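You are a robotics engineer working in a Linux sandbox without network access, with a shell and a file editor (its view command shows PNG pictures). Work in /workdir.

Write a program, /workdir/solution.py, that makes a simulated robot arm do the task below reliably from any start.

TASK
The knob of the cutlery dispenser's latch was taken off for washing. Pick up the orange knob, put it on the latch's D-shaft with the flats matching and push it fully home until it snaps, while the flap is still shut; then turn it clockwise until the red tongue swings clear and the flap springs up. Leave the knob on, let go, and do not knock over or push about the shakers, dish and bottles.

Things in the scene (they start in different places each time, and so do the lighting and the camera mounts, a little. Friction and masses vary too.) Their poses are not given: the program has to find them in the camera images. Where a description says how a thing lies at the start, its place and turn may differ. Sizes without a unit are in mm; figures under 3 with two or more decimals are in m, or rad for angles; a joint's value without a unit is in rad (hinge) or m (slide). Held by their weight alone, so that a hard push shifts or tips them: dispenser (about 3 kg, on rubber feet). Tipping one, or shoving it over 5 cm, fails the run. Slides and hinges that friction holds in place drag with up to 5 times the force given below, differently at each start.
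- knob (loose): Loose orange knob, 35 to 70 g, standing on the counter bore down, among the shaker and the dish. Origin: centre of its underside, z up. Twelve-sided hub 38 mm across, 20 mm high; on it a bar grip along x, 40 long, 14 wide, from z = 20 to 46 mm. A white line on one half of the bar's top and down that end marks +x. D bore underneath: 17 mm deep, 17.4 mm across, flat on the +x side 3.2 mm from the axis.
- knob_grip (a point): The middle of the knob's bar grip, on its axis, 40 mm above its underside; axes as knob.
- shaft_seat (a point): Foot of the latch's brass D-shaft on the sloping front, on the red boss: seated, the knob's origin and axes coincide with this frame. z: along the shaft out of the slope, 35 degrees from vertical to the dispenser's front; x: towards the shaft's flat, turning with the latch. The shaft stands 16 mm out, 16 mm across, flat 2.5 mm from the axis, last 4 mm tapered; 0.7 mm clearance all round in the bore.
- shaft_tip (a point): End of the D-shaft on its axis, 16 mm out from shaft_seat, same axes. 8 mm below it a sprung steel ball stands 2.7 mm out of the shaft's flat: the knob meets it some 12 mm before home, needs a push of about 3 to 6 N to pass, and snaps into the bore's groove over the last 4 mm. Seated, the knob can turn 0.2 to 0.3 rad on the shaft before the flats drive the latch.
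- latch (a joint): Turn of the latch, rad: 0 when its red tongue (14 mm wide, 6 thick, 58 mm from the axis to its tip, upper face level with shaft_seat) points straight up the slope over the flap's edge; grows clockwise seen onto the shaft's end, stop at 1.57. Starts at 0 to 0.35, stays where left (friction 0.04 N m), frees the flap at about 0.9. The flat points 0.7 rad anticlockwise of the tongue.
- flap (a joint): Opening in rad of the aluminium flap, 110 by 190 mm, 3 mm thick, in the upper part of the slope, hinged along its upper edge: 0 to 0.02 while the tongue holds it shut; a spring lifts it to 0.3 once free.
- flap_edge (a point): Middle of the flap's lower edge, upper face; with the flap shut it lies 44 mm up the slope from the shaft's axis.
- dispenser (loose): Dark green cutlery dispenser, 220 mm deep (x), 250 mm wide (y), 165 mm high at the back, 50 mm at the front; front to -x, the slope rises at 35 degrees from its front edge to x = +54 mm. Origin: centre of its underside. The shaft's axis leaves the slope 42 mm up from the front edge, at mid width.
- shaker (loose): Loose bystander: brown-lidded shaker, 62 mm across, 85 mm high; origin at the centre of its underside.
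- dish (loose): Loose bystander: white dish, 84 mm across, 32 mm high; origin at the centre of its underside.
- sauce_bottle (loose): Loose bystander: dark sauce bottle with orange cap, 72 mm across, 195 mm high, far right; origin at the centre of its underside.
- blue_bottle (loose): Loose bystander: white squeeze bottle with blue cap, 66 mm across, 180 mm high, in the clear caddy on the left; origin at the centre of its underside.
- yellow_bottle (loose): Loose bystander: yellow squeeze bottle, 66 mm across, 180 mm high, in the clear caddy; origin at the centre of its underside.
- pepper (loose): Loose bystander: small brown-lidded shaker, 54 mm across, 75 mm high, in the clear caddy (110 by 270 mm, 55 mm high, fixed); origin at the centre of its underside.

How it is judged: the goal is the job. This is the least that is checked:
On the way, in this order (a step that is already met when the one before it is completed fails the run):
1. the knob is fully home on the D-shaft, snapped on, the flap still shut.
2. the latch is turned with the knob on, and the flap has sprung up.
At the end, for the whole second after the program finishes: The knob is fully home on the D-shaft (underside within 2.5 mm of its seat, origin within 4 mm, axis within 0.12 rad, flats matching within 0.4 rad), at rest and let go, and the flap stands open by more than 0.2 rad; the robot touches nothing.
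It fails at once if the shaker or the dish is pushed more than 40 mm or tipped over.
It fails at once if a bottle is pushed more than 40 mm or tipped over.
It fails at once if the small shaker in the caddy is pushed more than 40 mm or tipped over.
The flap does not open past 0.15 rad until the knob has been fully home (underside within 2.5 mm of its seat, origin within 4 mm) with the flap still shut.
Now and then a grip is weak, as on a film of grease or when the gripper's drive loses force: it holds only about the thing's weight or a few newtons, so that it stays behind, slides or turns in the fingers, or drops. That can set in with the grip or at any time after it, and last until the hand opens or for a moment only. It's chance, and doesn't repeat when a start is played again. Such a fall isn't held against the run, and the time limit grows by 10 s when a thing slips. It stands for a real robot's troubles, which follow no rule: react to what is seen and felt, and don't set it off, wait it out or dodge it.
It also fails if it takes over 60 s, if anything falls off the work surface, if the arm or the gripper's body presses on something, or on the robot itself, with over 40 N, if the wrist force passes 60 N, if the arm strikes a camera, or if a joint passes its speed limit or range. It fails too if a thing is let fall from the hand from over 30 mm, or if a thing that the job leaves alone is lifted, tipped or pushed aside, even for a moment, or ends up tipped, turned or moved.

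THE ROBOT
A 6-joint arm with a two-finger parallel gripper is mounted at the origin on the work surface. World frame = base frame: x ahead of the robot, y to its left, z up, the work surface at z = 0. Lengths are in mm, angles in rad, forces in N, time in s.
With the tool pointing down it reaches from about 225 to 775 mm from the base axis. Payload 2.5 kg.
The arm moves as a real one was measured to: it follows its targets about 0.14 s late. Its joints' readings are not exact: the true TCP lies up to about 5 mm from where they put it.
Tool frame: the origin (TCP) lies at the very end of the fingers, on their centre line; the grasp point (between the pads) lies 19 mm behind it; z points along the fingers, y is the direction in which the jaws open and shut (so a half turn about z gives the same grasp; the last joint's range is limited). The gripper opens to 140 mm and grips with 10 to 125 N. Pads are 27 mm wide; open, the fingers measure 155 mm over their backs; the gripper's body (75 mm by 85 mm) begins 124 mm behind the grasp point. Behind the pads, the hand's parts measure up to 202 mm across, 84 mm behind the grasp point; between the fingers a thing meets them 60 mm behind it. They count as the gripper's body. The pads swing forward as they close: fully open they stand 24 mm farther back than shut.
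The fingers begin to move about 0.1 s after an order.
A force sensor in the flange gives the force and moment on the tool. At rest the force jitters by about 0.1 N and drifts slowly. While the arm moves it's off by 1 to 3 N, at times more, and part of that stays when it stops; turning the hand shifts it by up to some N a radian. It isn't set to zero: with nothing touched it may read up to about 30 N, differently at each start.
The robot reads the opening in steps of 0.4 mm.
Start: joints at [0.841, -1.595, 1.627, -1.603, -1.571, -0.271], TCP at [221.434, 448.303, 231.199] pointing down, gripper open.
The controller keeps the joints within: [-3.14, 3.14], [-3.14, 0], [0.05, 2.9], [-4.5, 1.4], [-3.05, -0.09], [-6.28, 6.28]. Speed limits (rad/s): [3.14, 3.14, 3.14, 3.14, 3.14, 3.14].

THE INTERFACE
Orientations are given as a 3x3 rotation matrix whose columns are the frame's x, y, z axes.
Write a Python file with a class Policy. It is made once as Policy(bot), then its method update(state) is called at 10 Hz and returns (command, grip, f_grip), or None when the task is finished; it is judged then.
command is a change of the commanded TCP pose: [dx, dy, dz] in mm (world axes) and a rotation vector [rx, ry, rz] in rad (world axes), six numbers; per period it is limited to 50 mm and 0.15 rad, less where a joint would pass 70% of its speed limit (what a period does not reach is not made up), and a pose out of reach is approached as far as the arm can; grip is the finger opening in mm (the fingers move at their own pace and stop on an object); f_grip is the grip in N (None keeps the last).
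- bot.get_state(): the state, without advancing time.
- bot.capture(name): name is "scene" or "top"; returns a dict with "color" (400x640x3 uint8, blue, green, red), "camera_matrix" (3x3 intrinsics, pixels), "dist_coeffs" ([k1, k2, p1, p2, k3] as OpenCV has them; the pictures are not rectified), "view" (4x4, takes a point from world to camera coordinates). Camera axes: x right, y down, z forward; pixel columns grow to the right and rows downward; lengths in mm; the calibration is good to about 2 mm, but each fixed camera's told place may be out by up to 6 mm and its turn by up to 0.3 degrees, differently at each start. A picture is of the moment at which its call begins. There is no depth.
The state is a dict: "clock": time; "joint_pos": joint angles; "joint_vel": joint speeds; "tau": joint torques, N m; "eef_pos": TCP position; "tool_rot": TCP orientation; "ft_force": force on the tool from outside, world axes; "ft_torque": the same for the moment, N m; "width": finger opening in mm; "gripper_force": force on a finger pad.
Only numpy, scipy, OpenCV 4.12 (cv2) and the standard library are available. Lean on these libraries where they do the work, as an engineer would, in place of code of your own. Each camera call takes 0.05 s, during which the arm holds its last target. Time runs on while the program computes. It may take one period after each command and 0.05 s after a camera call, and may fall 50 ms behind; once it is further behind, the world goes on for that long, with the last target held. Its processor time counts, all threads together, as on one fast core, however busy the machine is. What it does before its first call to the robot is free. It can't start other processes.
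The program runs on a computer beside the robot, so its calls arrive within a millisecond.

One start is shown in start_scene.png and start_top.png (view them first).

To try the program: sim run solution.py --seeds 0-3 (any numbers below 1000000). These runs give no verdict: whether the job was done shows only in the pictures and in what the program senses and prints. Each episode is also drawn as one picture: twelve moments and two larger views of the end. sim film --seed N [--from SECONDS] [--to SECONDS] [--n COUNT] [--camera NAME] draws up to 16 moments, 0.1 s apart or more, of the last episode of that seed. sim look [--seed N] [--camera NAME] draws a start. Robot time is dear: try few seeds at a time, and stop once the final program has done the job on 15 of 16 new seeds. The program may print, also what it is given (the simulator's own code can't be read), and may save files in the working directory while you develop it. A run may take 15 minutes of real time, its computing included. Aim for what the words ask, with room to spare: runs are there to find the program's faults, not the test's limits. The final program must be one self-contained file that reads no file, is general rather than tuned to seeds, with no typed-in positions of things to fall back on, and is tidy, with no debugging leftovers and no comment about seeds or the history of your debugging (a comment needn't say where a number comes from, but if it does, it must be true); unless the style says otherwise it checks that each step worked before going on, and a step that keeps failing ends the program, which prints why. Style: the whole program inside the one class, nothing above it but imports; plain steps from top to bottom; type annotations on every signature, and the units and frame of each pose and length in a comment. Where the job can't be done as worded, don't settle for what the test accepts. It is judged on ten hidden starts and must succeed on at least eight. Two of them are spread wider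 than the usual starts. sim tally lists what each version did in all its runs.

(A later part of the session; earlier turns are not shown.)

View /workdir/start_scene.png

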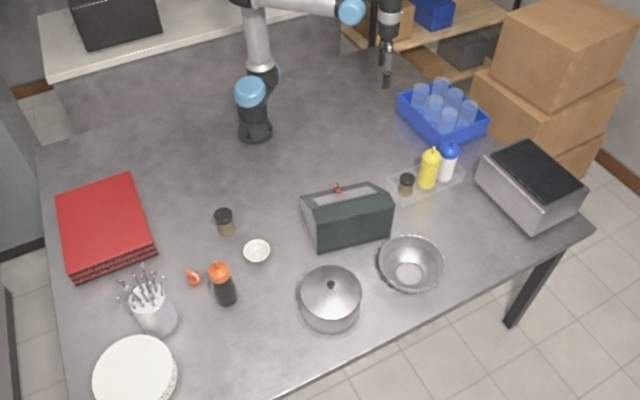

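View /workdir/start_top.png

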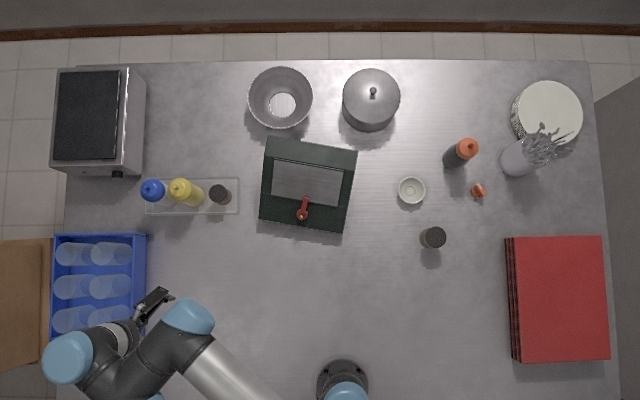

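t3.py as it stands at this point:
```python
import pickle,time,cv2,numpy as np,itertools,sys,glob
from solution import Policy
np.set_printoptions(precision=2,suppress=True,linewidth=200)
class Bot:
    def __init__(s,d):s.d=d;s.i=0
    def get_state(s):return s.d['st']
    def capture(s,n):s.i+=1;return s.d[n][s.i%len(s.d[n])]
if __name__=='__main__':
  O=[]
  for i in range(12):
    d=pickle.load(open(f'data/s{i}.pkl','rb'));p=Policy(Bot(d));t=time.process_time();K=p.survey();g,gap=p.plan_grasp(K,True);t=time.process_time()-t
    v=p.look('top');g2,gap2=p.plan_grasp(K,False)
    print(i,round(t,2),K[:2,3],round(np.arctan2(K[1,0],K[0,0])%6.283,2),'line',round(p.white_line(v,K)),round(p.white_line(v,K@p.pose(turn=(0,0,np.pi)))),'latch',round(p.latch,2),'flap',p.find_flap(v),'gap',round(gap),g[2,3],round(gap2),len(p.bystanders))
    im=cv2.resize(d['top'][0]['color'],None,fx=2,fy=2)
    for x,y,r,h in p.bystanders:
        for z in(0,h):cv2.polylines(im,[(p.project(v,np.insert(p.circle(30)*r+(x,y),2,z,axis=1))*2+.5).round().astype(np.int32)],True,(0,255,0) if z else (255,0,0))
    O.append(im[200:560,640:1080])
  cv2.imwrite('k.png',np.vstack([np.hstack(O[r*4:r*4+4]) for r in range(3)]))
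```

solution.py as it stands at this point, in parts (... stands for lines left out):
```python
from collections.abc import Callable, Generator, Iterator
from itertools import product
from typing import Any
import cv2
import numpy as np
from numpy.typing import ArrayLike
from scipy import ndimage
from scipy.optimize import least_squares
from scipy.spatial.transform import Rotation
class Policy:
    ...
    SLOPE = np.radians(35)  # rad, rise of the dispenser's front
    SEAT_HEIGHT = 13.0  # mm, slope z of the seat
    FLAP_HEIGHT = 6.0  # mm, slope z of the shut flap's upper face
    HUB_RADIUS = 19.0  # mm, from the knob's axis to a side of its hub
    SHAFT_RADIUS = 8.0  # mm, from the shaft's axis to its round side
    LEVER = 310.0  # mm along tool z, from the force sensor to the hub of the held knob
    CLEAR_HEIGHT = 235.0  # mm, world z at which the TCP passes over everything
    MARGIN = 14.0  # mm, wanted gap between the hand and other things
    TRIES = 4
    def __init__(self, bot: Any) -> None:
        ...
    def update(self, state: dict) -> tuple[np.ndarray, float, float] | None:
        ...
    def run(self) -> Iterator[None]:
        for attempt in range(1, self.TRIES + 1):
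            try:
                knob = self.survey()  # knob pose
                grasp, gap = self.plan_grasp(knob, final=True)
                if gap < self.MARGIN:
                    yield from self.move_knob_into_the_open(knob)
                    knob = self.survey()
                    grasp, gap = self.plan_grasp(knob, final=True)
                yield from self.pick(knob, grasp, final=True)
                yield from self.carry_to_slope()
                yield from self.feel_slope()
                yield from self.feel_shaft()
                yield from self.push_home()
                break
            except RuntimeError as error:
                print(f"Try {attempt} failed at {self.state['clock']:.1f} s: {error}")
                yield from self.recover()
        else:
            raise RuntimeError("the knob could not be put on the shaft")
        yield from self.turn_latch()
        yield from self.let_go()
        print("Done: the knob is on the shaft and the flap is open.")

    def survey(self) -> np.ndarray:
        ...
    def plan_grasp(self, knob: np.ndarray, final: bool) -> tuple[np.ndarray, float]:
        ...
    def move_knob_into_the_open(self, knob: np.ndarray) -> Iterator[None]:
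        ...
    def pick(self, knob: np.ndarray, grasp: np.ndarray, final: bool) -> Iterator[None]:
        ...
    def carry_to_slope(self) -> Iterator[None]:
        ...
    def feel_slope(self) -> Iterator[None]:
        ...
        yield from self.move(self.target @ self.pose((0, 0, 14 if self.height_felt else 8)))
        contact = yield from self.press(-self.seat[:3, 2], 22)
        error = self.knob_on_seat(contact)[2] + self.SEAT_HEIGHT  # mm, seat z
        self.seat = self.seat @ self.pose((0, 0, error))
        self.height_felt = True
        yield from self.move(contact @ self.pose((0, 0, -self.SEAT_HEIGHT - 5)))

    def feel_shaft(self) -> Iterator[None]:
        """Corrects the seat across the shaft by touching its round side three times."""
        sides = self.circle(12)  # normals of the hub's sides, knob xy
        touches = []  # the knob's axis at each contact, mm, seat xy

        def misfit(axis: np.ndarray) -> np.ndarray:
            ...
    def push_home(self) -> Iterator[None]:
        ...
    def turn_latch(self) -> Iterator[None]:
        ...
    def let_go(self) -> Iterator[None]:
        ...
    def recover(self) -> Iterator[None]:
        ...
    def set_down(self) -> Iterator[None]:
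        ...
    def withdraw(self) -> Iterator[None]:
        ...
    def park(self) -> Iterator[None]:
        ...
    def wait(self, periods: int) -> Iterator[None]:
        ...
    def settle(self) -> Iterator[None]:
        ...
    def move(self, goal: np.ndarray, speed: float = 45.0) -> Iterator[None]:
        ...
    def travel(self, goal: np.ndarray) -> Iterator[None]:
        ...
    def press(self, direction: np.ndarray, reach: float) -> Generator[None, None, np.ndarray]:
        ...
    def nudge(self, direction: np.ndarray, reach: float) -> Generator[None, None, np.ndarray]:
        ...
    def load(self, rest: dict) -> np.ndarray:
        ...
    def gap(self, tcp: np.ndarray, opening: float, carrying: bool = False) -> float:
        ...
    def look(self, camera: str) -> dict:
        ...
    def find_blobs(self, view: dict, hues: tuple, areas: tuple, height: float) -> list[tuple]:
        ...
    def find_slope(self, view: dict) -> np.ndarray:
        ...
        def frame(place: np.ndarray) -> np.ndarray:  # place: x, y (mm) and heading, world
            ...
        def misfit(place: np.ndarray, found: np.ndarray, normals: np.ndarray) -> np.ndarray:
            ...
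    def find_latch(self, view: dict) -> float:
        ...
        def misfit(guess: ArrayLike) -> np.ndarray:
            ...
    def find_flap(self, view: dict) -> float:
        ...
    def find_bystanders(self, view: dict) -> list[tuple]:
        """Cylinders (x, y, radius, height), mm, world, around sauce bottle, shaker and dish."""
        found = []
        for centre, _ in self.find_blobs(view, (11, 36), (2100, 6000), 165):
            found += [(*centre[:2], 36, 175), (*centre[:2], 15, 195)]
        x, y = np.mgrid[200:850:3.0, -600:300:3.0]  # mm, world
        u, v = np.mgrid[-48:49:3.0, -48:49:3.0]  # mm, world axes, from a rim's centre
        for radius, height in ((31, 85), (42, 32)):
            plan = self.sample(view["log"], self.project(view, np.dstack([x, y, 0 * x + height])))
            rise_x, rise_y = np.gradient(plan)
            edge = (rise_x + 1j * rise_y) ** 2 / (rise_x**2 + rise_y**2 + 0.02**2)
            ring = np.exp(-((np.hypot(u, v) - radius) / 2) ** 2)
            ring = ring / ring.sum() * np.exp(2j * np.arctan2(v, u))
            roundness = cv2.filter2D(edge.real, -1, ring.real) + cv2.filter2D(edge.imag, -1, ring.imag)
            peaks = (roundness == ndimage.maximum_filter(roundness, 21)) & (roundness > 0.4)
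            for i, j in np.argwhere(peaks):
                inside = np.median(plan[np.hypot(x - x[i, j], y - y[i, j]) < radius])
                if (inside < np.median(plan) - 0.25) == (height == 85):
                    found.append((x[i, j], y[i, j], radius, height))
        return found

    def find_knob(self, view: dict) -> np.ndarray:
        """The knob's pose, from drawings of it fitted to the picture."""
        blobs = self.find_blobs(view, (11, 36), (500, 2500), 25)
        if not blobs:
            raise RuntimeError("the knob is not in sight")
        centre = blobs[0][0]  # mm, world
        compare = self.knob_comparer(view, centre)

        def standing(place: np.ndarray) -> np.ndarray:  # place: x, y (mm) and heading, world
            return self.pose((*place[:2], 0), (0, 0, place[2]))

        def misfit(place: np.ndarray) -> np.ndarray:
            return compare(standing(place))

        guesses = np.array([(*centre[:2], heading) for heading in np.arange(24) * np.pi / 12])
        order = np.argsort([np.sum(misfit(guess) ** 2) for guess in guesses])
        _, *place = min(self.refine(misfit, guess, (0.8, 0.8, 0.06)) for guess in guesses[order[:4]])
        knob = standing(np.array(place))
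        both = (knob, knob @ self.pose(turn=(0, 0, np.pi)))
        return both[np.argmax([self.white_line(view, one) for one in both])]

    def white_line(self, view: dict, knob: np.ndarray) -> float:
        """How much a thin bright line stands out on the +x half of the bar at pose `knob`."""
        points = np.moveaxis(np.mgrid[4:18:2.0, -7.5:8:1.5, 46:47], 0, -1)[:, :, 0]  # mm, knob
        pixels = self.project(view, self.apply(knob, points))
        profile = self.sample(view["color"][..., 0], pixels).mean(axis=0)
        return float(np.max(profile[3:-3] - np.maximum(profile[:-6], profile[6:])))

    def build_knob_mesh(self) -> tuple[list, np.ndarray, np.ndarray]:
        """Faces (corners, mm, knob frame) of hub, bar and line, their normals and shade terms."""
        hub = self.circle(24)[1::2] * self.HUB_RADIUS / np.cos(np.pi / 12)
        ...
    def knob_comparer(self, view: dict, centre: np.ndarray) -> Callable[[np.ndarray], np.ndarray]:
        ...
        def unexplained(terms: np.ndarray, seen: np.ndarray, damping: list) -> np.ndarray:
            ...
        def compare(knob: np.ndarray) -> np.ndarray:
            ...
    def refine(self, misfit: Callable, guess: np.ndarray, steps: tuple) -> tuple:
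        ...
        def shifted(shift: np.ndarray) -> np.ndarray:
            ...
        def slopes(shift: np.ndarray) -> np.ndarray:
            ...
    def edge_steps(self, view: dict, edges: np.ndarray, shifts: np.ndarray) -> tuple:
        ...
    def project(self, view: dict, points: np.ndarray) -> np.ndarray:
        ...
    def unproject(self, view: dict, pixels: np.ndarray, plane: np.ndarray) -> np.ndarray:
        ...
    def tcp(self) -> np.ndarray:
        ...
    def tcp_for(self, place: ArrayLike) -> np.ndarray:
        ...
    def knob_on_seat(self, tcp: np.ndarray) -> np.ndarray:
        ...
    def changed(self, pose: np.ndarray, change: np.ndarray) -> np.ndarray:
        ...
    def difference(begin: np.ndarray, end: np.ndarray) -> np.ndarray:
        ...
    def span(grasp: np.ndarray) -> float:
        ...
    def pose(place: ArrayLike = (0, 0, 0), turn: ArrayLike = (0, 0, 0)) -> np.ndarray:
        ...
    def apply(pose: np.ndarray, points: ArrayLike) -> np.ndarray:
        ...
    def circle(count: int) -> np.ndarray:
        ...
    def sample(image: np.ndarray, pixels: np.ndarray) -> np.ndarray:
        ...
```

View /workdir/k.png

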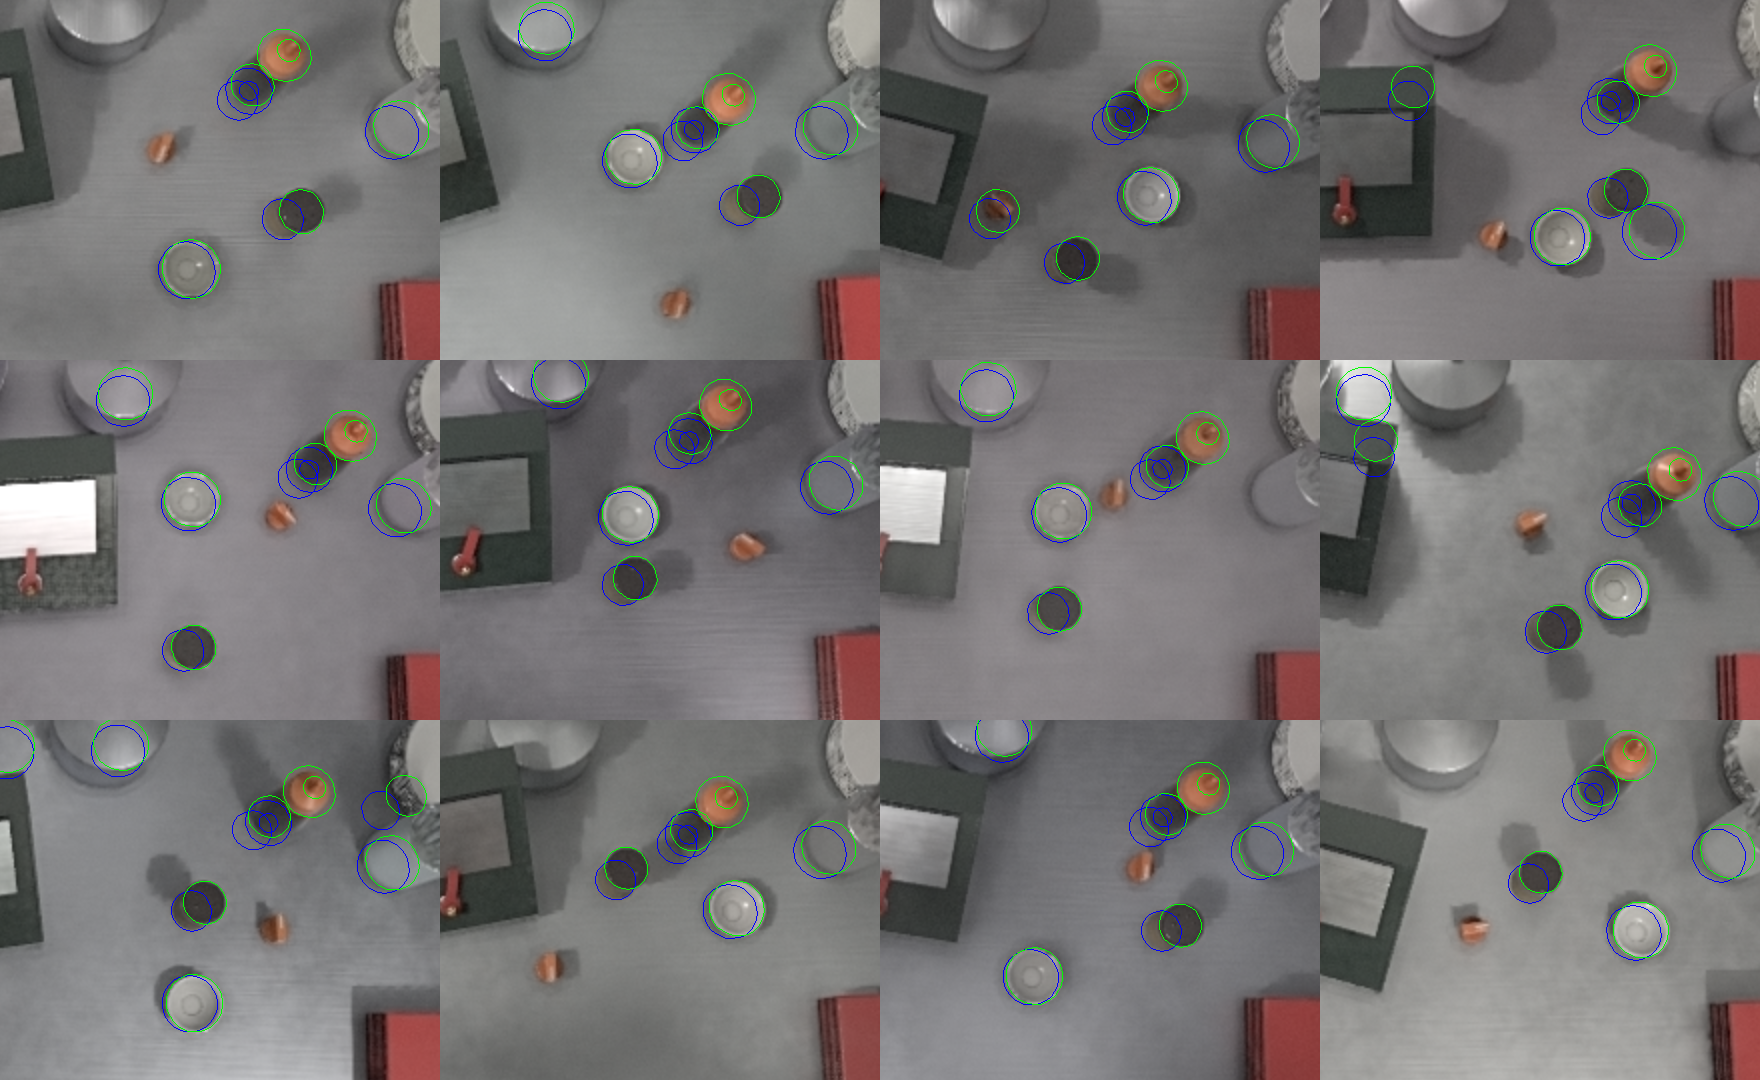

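```bash
cd /workdir; python3 - <<'E'
s=open('solution.py').read()
a=s.index("        guesses = np.array([(*centre[:2], heading)");b=s.index("    def white_line")
s=s[:a]+'''        guesses = np.array([(*centre[:2], heading) for heading in np.arange(24) * np.pi / 12])
        by_shape = np.argsort([np.sum(misfit(guess) ** 2) for guess in guesses])
        by_line = np.argsort([-self.white_line(view, standing(guess)) for guess in guesses])
        fits = []
        for index in {*by_shape[:3], *by_line[:3]}:
            cost, *place = self.refine(misfit, guesses[index], (0.8, 0.8, 0.06))
            line = self.white_line(view, standing(np.array(place)))
            fits.append((np.log(cost) - line / 100, *place))
            print('   ',int(cost),round(line),np.array(place),centre)
        return standing(np.array(min(fits)[1:]))

'''+s[b:]
s=s.replace("(roundness > 0.4)","(roundness > 0.45)").replace("found.append((x[i, j], y[i, j], radius, height))","found.append((x[i, j], y[i, j], radius, height));print('      ring',x[i,j],y[i,j],radius,round(roundness[i,j],2),round(inside-np.median(plan),2))")
open('solution.py','w').write(s)
E
OMP_NUM_THREADS=1 python3 t3.py
```

```text
      ring 521.0 -366.0 31 0.9 -0.57
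      ring 704.0 -306.0 31 0.62 -0.49
      ring 446.0 -219.0 42 0.61 -0.02
      ring 653.0 -543.0 42 0.47 0.05
    15035 43 [ 624.28 -184.24    2.74] [ 625.48 -183.89   25.  ]
    14985 43 [ 624.34 -184.27    2.74] [ 625.48 -183.89   25.  ]
    15073 43 [ 624.27 -184.27    2.74] [ 625.48 -183.89   25.  ]
    18471 2 [ 624.29 -184.11    5.87] [ 625.48 -183.89   25.  ]
0 0.37 [ 624.34 -184.27] 2.74 line 42 2 latch 0.13 flap 0.0 gap 74 29.0 74 6
      ring 533.0 -384.0 31 0.88 -0.5
      ring 635.0 -303.0 31 0.58 -0.47
      ring 605.0 -219.0 42 0.88 0.2
    13585 29 [ 384.48 -273.18    2.8 ] [ 385.46 -271.48   25.  ]
    13456 30 [ 384.58 -273.35    2.82] [ 385.46 -271.48   25.  ]
    13497 31 [ 384.5  -273.37    2.82] [ 385.46 -271.48   25.  ]
    15706 32 [ 384.7  -273.85    2.94] [ 385.46 -271.48   25.  ]
    16435 6 [ 384.42 -273.1     5.88] [ 385.46 -271.48   25.  ]
1 0.41 [ 384.5  -273.37] 2.82 line 31 6 latch 0.11 flap 0.0 gap 127 29.0 127 5
      ring 464.0 -225.0 31 0.91 -0.6
      ring 530.0 -111.0 31 0.54 -0.33
      ring 680.0 -303.0 31 0.56 -0.46
      ring 566.0 -351.0 42 0.93 0.25
      ring 653.0 -546.0 42 0.46 -0.02
    15816 23 [ 545.33 -122.73    0.72] [ 544.7  -122.61   25.  ]
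    15793 23 [ 545.36 -122.51    0.77] [ 544.7  -122.61   25.  ]
    15811 23 [ 545.61 -122.45    0.88] [ 544.7  -122.61   25.  ]
    15739 6 [ 545.31 -122.61    3.91] [ 544.7  -122.61   25.  ]
    15773 4 [ 545.67 -122.56    4.1 ] [ 544.7  -122.61   25.  ]
2 0.44 [ 545.61 -122.45] 0.88 line 24 6 latch 0.21 flap 0.0 gap -28 29.0 -26 7
      ring 542.0 -354.0 31 0.88 -0.48
      ring 671.0 -345.0 31 0.52 -0.52
      ring 479.0 -276.0 42 0.92 0.18
      ring 839.0 159.0 42 0.48 0.34
    18602 11 [ 477.34 -175.52    2.74] [ 477.58 -173.77   25.  ]
    15461 44 [ 477.21 -175.84    5.88] [ 477.58 -173.77   25.  ]
    15421 44 [ 477.15 -175.9     5.88] [ 477.58 -173.77   25.  ]
    15434 44 [ 477.16 -175.91    5.88] [ 477.58 -173.77   25.  ]
3 0.39 [ 477.15 -175.9 ] 5.88 line 44 9 latch 0.02 flap 0.0 gap 25 29.0 25 6
      ring 419.0 -198.0 31 0.95 -0.51
      ring 686.0 -381.0 31 0.65 -0.63
      ring 644.0 -210.0 42 0.78 0.15
    19360 42 [ 622.86 -345.15    3.9 ] [ 620.91 -342.51   25.  ]
    20598 43 [ 622.98 -344.22    3.98] [ 620.91 -342.51   25.  ]
    21378 7 [ 621.98 -345.69    0.64] [ 620.91 -342.51   25.  ]
    19423 38 [ 622.64 -345.49    3.87] [ 620.91 -342.51   25.  ]
4 0.41 [ 622.86 -345.15] 3.9 line 43 8 latch 0.08 flap 0.02 gap -14 29.0 19 5
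      ring 500.0 -216.0 31 0.92 -0.49
      ring 602.0 -225.0 42 0.97 0.32
      ring 647.0 -543.0 42 0.5 0.06
      ring 818.0 -129.0 42 0.46 0.14
    19588 36 [ 553.87 -401.55    0.95] [ 549.81 -399.91   25.  ]
    19870 34 [ 553.4  -401.29    0.92] [ 549.81 -399.91   25.  ]
    19854 37 [ 553.64 -400.88    0.93] [ 549.81 -399.91   25.  ]
    23102 -20 [ 550.98 -398.23    1.31] [ 549.81 -399.91   25.  ]
    22661 3 [ 550.44 -398.13    4.5 ] [ 549.81 -399.91   25.  ]
    22616 3 [ 550.27 -398.03    4.52] [ 549.81 -399.91   25.  ]
5 0.52 [ 553.87 -401.55] 0.95 line 35 3 latch 0.32 flap 0.0 gap 92 29.0 75 6
      ring 476.0 -198.0 31 0.95 -0.43
      ring 683.0 -357.0 31 0.63 -0.48
      ring 626.0 -216.0 42 0.72 0.1
    17827 24 [ 650.47 -295.75   -0.12] [ 650.23 -293.81   25.  ]
    19562 4 [ 650.96 -295.57    3.02] [ 650.23 -293.81   25.  ]
    19569 4 [ 650.7  -295.6     3.03] [ 650.23 -293.81   25.  ]
    17789 25 [ 650.53 -295.78    6.14] [ 650.23 -293.81   25.  ]
    17813 25 [ 650.52 -295.75    6.15] [ 650.23 -293.81   25.  ]
6 0.59 [ 650.53 -295.78] 6.14 line 25 5 latch 0.35 flap 0.02 gap 4 37.0 13 5
      ring 449.0 -255.0 31 0.92 -0.56
      ring 626.0 -372.0 31 0.56 -0.59
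      ring 512.0 -357.0 42 0.91 0.19
      ring 653.0 -543.0 42 0.48 -0.05
      ring 833.0 165.0 42 0.61 0.63
    19856 2 [ 606.48 -227.41    2.09] [ 605.69 -226.41   25.  ]
    16139 39 [ 606.2  -227.12    5.22] [ 605.69 -226.41   25.  ]
    16150 38 [ 606.19 -227.33    5.23] [ 605.69 -226.41   25.  ]
    16034 38 [ 606.16 -227.43    5.24] [ 605.69 -226.41   25.  ]
7 0.37 [ 606.16 -227.43] 5.24 line 39 2 latch 0.11 flap 0.0 gap 71 29.0 71 7
      ring 569.0 -243.0 31 0.89 -0.63
      ring 698.0 -339.0 31 0.54 -0.6
      ring 428.0 -240.0 42 0.73 0.18
      ring 647.0 -546.0 42 0.58 0.09
      ring 809.0 45.0 42 0.46 0.09
    25473 41 [ 539.94 -366.21    0.04] [ 540.21 -363.37   25.  ]
    25582 40 [ 540.06 -366.18    0.05] [ 540.21 -363.37   25.  ]
    27316 1 [ 539.9  -366.1     3.18] [ 540.21 -363.37   25.  ]
    27301 2 [ 540.19 -365.97    3.22] [ 540.21 -363.37   25.  ]
    27868 37 [ 538.97 -365.65    6.19] [ 540.21 -363.37   25.  ]
    25552 42 [ 539.85 -366.24    6.32] [ 540.21 -363.37   25.  ]
8 0.43 [ 539.85 -366.24] 0.03 line 42 2 latch 0.32 flap 0.0 gap 38 29.0 38 7
      ring 617.0 -207.0 31 0.92 -0.57
      ring 671.0 -306.0 31 0.5 -0.52
      ring 563.0 -381.0 42 0.92 0.24
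    20847 2 [481.64 -96.6   -0.04] [482.78 -96.15  25.  ]
    18125 28 [481.68 -97.16   3.11] [482.78 -96.15  25.  ]
    18102 28 [481.63 -97.08   3.11] [482.78 -96.15  25.  ]
    18216 28 [481.97 -97.16   3.13] [482.78 -96.15  25.  ]
9 0.35 [481.68 -97.16] 3.11 line 28 2 latch 0.24 flap 0.0 gap 50 29.0 50 5
      ring 518.0 -378.0 31 0.88 -0.47
      ring 680.0 -360.0 31 0.61 -0.51
      ring 443.0 -177.0 42 0.67 0.13
      ring 818.0 -129.0 42 0.46 0.17
      ring 845.0 165.0 42 0.48 0.12
    23826 -27 [ 611.2  -338.16    2.72] [ 612.85 -338.59   25.  ]
    15161 33 [ 611.09 -341.27    3.05] [ 612.85 -338.59   25.  ]
    15145 32 [ 611.02 -341.26    3.06] [ 612.85 -338.59   25.  ]
    15164 32 [ 611.12 -341.36    3.05] [ 612.85 -338.59   25.  ]
    15357 31 [ 611.26 -341.42    3.06] [ 612.85 -338.59   25.  ]
    23876 4 [ 611.05 -338.13    5.85] [ 612.85 -338.59   25.  ]
10 0.4 [ 611.09 -341.27] 3.05 line 33 4 latch 0.17 flap 0.0 gap 15 29.0 26 7
      ring 602.0 -240.0 31 0.92 -0.6
      ring 731.0 -330.0 31 0.56 -0.53
      ring 524.0 -399.0 42 0.94 0.19
      ring 644.0 -540.0 42 0.52 0.03
    26939 24 [ 528.08 -148.77    4.82] [ 526.25 -147.5    25.  ]
    26779 25 [ 528.12 -148.75    4.84] [ 526.25 -147.5    25.  ]
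    26885 25 [ 528.04 -148.6     4.84] [ 526.25 -147.5    25.  ]
    28954 3 [ 527.72 -148.67    1.67] [ 526.25 -147.5    25.  ]
11 0.37 [ 528.04 -148.6 ] 4.84 line 25 3 latch 0.07 flap 0.0 gap 52 29.0 52 6
```

```bash
cd /workdir; python3 - <<'E'
import re
s=open('solution.py').read()
s=re.sub(r";print\('      ring.*","",s);s=re.sub(r" +print\('   ',int.*\n","",s)
s=s.replace("for radius, height in ((31, 85), (42, 32)):","for radius, height, dark, least in ((31, 85, True, 0.72), (42, 32, False, 0.48)):").replace("(roundness > 0.45)","(roundness > least)").replace("- 0.25) == (height == 85)","- 0.2) == dark").replace("(500, 2500), 25)","(500, 2500), 19)")
open('solution.py','w').write(s)
E
cat > dbg_tail.py <<'E'

import pickle, time as _t
Base=Policy
class Policy(Base):
    def __init__(s,bot):
        s.log=[];s.pics=[];s.tag='';np.set_printoptions(precision=2,suppress=True,linewidth=200)
        for n in 'pick move_knob_into_the_open carry_to_slope feel_slope feel_shaft push_home turn_latch let_go recover set_down'.split():
            setattr(s,n,s.wrap(n,getattr(s,n)))
        super().__init__(bot);s.line=[];s.name='data/r_%d.pkl'%(_t.time_ns()//1000%10**9)
    def wrap(s,n,f):
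        def g(*a,**k):
            s.tag=n;r=yield from f(*a,**k)
            x=''
            if n=='feel_shaft':x=(np.linalg.inv(s.slope)@s.seat)[:3,3]
            if n=='push_home':x=s.knob_on_seat(s.tcp())
            if n=='pick':x='w%.1f'%s.state['width']
            s.line.append(f"{n}@{s.state['clock']:.1f}{x}");return r
        return g
    def look(s,c):
        v=super().look(c);s.pics.append((s.state['clock'],c,v));return v
    def nudge(s,*a):
        r=yield from super().nudge(*a);s.line.append(str(s.knob_on_seat(r)[:2]));return r
    def find_latch(s,v):
        r=super().find_latch(v);s.line.append('latch%.2f'%r);return r
    def find_flap(s,v):
        r=super().find_flap(v);s.line.append('flap%.2f'%r);return r
    def hook(s,r): return r
    def update(s,st):
        s.log.append((s.tag,s.target,s.seat.copy(),s.grasp.copy(),st,s.free));r=super().update(st)
        if r is None or (st['clock']>57 and len(s.log)%25==0):
            print(s.name,' '.join(s.line));pickle.dump((s.log,s.pics),open(s.name,'wb'))
        return r and s.hook(r)
E
cat > r.sh <<'E'
cat solution.py dbg_tail.py $2 > dbg.py; sim run dbg.py --seeds $1 | grep -v '^  printed\|drawn, pic' | sed 's/peaks (.*): //'
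E
cat > pl.py <<'E'
import pickle,numpy as np,sys
np.set_printoptions(precision=2,suppress=True,linewidth=200)
L,_=pickle.load(open(sys.argv[1],'rb'));inv=np.linalg.inv
for t,c,S,G,s,f in L:
    if t not in sys.argv[2:]:continue
    T=np.eye(4);T[:3,:3]=R=s['tool_rot'];T[:3,3]=s['eef_pos'];K=inv(S)@T@inv(G);m=R.T@(s['ft_torque']-f['ft_torque'])
    print(t,round(s['clock'],1),K[:3,3],'%.2f'%np.arctan2(K[1,0],K[0,0]),np.array([m[1]/.31,-m[0]/.31,(R.T@(s['ft_force']-f['ft_force']))[2],m[2]]),round(s['width'],1),round(s['gripper_force']))
E
bash r.sh 0-3
```

```text
seed 0: ran (27.52 s, 0.23 s of it while the program computed)
  {'wrist_N': 16.5, 'joint_speed': 0.61}
    Done: the knob is on the shaft and the flap is open.
    data/r_822249576.pkl latch0.13 pick@6.8w11.5 carry_to_slope@10.0 feel_slope@11.4 [-0.04 26.24] [-31.87  -0.67] [ -4.91 -27.31] feel_shaft@17.9[-3.81 -3.08 18.27] push_home@22.6[ 0.75 -0.05 -3.64] latch0.89 flap0.36 turn_latch@25.1 flap0.36 let_go@26.1
seed 1: stopped at 80.00 s: out of time (80.0 s, 1.11 s of it while the program computed)
  {'wrist_N': 23.98, 'joint_speed': 0.69}
    Try 1 failed at 7.2 s: the knob slipped out of the fingers
    Try 2 failed at 30.9 s: the knob slides in the fingers
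    Try 3 failed at 54.8 s: the touches on the shaft disagree
    data/r_822179994.pkl latch0.11 pick@7.0w13.7 recover@10.8 latch0.11 pick@17.9w11.5 carry_to_slope@21.2 feel_slope@23.3 [-0.04 15.02] set_down@34.8 recover@37.2 latch0.11 pick@43.7w11.5 carry_to_slope@45.3 feel_slope@46.6 [-0.04 15.12] [-20.68   4.16] [  6.03 -28.01]
    data/r_822179994.pkl latch0.11 pick@7.0w13.7 recover@10.8 latch0.11 pick@17.9w11.5 carry_to_slope@21.2 feel_slope@23.3 [-0.04 15.02] set_down@34.8 recover@37.2 latch0.11 pick@43.7w11.5 carry_to_slope@45.3 feel_slope@46.6 [-0.04 15.12] [-20.68   4.16] [  6.03 -28.01] set_down@58.7 recover@61.1 latch0.11
    data/r_822179994.pkl latch0.11 pick@7.0w13.7 recover@10.8 latch0.11 pick@17.9w11.5 carry_to_slope@21.2 feel_slope@23.3 [-0.04 15.02] set_down@34.8 recover@37.2 latch0.11 pick@43.7w11.5 carry_to_slope@45.3 feel_slope@46.6 [-0.04 15.12] [-20.68   4.16] [  6.03 -28.01] set_down@58.7 recover@61.1 latch0.11
    data/r_822179994.pkl latch0.11 pick@7.0w13.7 recover@10.8 latch0.11 pick@17.9w11.5 carry_to_slope@21.2 feel_slope@23.3 [-0.04 15.02] set_down@34.8 recover@37.2 latch0.11 pick@43.7w11.5 carry_to_slope@45.3 feel_slope@46.6 [-0.04 15.12] [-20.68   4.16] [  6.03 -28.01] set_down@58.7 recover@61.1 latch0.11
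    data/r_822179994.pkl latch0.11 pick@7.0w13.7 recover@10.8 latch0.11 pick@17.9w11.5 carry_to_slope@21.2 feel_slope@23.3 [-0.04 15.02] set_down@34.8 recover@37.2 latch0.11 pick@43.7w11.5 carry_to_slope@45.3 feel_slope@46.6 [-0.04 15.12] [-20.68   4.16] [  6.03 -28.01] set_down@58.7 recover@61.1 latch0.11 pick@67.6w11.5
    data/r_822179994.pkl latch0.11 pick@7.0w13.7 recover@10.8 latch0.11 pick@17.9w11.5 carry_to_slope@21.2 feel_slope@23.3 [-0.04 15.02] set_down@34.8 recover@37.2 latch0.11 pick@43.7w11.5 carry_to_slope@45.3 feel_slope@46.6 [-0.04 15.12] [-20.68   4.16] [  6.03 -28.01] set_down@58.7 recover@61.1 latch0.11 pick@67.6w11.5 carry_to_slope@69.2 feel_slope@71.2
    data/r_822179994.pkl latch0.11 pick@7.0w13.7 recover@10.8 latch0.11 pick@17.9w11.5 carry_to_slope@21.2 feel_slope@23.3 [-0.04 15.02] set_down@34.8 recover@37.2 latch0.11 pick@43.7w11.5 carry_to_slope@45.3 feel_slope@46.6 [-0.04 15.12] [-20.68   4.16] [  6.03 -28.01] set_down@58.7 recover@61.1 latch0.11 pick@67.6w11.5 carry_to_slope@69.2 feel_slope@71.2
    data/r_822179994.pkl latch0.11 pick@7.0w13.7 recover@10.8 latch0.11 pick@17.9w11.5 carry_to_slope@21.2 feel_slope@23.3 [-0.04 15.02] set_down@34.8 recover@37.2 latch0.11 pick@43.7w11.5 carry_to_slope@45.3 feel_slope@46.6 [-0.04 15.12] [-20.68   4.16] [  6.03 -28.01] set_down@58.7 recover@61.1 latch0.11 pick@67.6w11.5 carry_to_slope@69.2 feel_slope@71.2 [-0.04 14.66]
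    data/r_822179994.pkl latch0.11 pick@7.0w13.7 recover@10.8 latch0.11 pick@17.9w11.5 carry_to_slope@21.2 feel_slope@23.3 [-0.04 15.02] set_down@34.8 recover@37.2 latch0.11 pick@43.7w11.5 carry_to_slope@45.3 feel_slope@46.6 [-0.04 15.12] [-20.68   4.16] [  6.03 -28.01] set_down@58.7 recover@61.1 latch0.11 pick@67.6w11.5 carry_to_slope@69.2 feel_slope@71.2 [-0.04 14.66] [-21.05   3.81]
    Try 4 failed at 79.2 s: the touches on the shaft disagree
seed 2: ran (27.34 s, 0.24 s of it while the program computed)
  {'wrist_N': 23.0, 'joint_speed': 0.61}
    Done: the knob is on the shaft and the flap is open.
    data/r_822370718.pkl latch0.21 pick@6.7w11.5 carry_to_slope@9.3 feel_slope@10.7 [-0.12 24.92] [-26.43  -2.  ] [  0.51 -28.76] feel_shaft@17.9[ 1.4  -1.43 18.3 ] push_home@22.6[ 0.84 -0.02 -3.62] latch0.89 flap0.34 turn_latch@24.9 flap0.34 let_go@25.9
seed 3: ran (28.19 s, 0.29 s of it while the program computed)
  {'wrist_N': 19.46, 'joint_speed': 0.69}
    Done: the knob is on the shaft and the flap is open.
    data/r_821947008.pkl latch0.02 pick@7.4w11.5 carry_to_slope@9.8 feel_slope@11.6 [-0.07 27.7 ] [-25.79   0.75] [  1.13 -25.9 ] feel_shaft@18.6[ 0.37  1.46 14.96] push_home@23.2[ 0.85 -0.12 -3.23] latch1.03 flap0.32 turn_latch@25.8 flap0.32 let_go@26.8
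4 run
```

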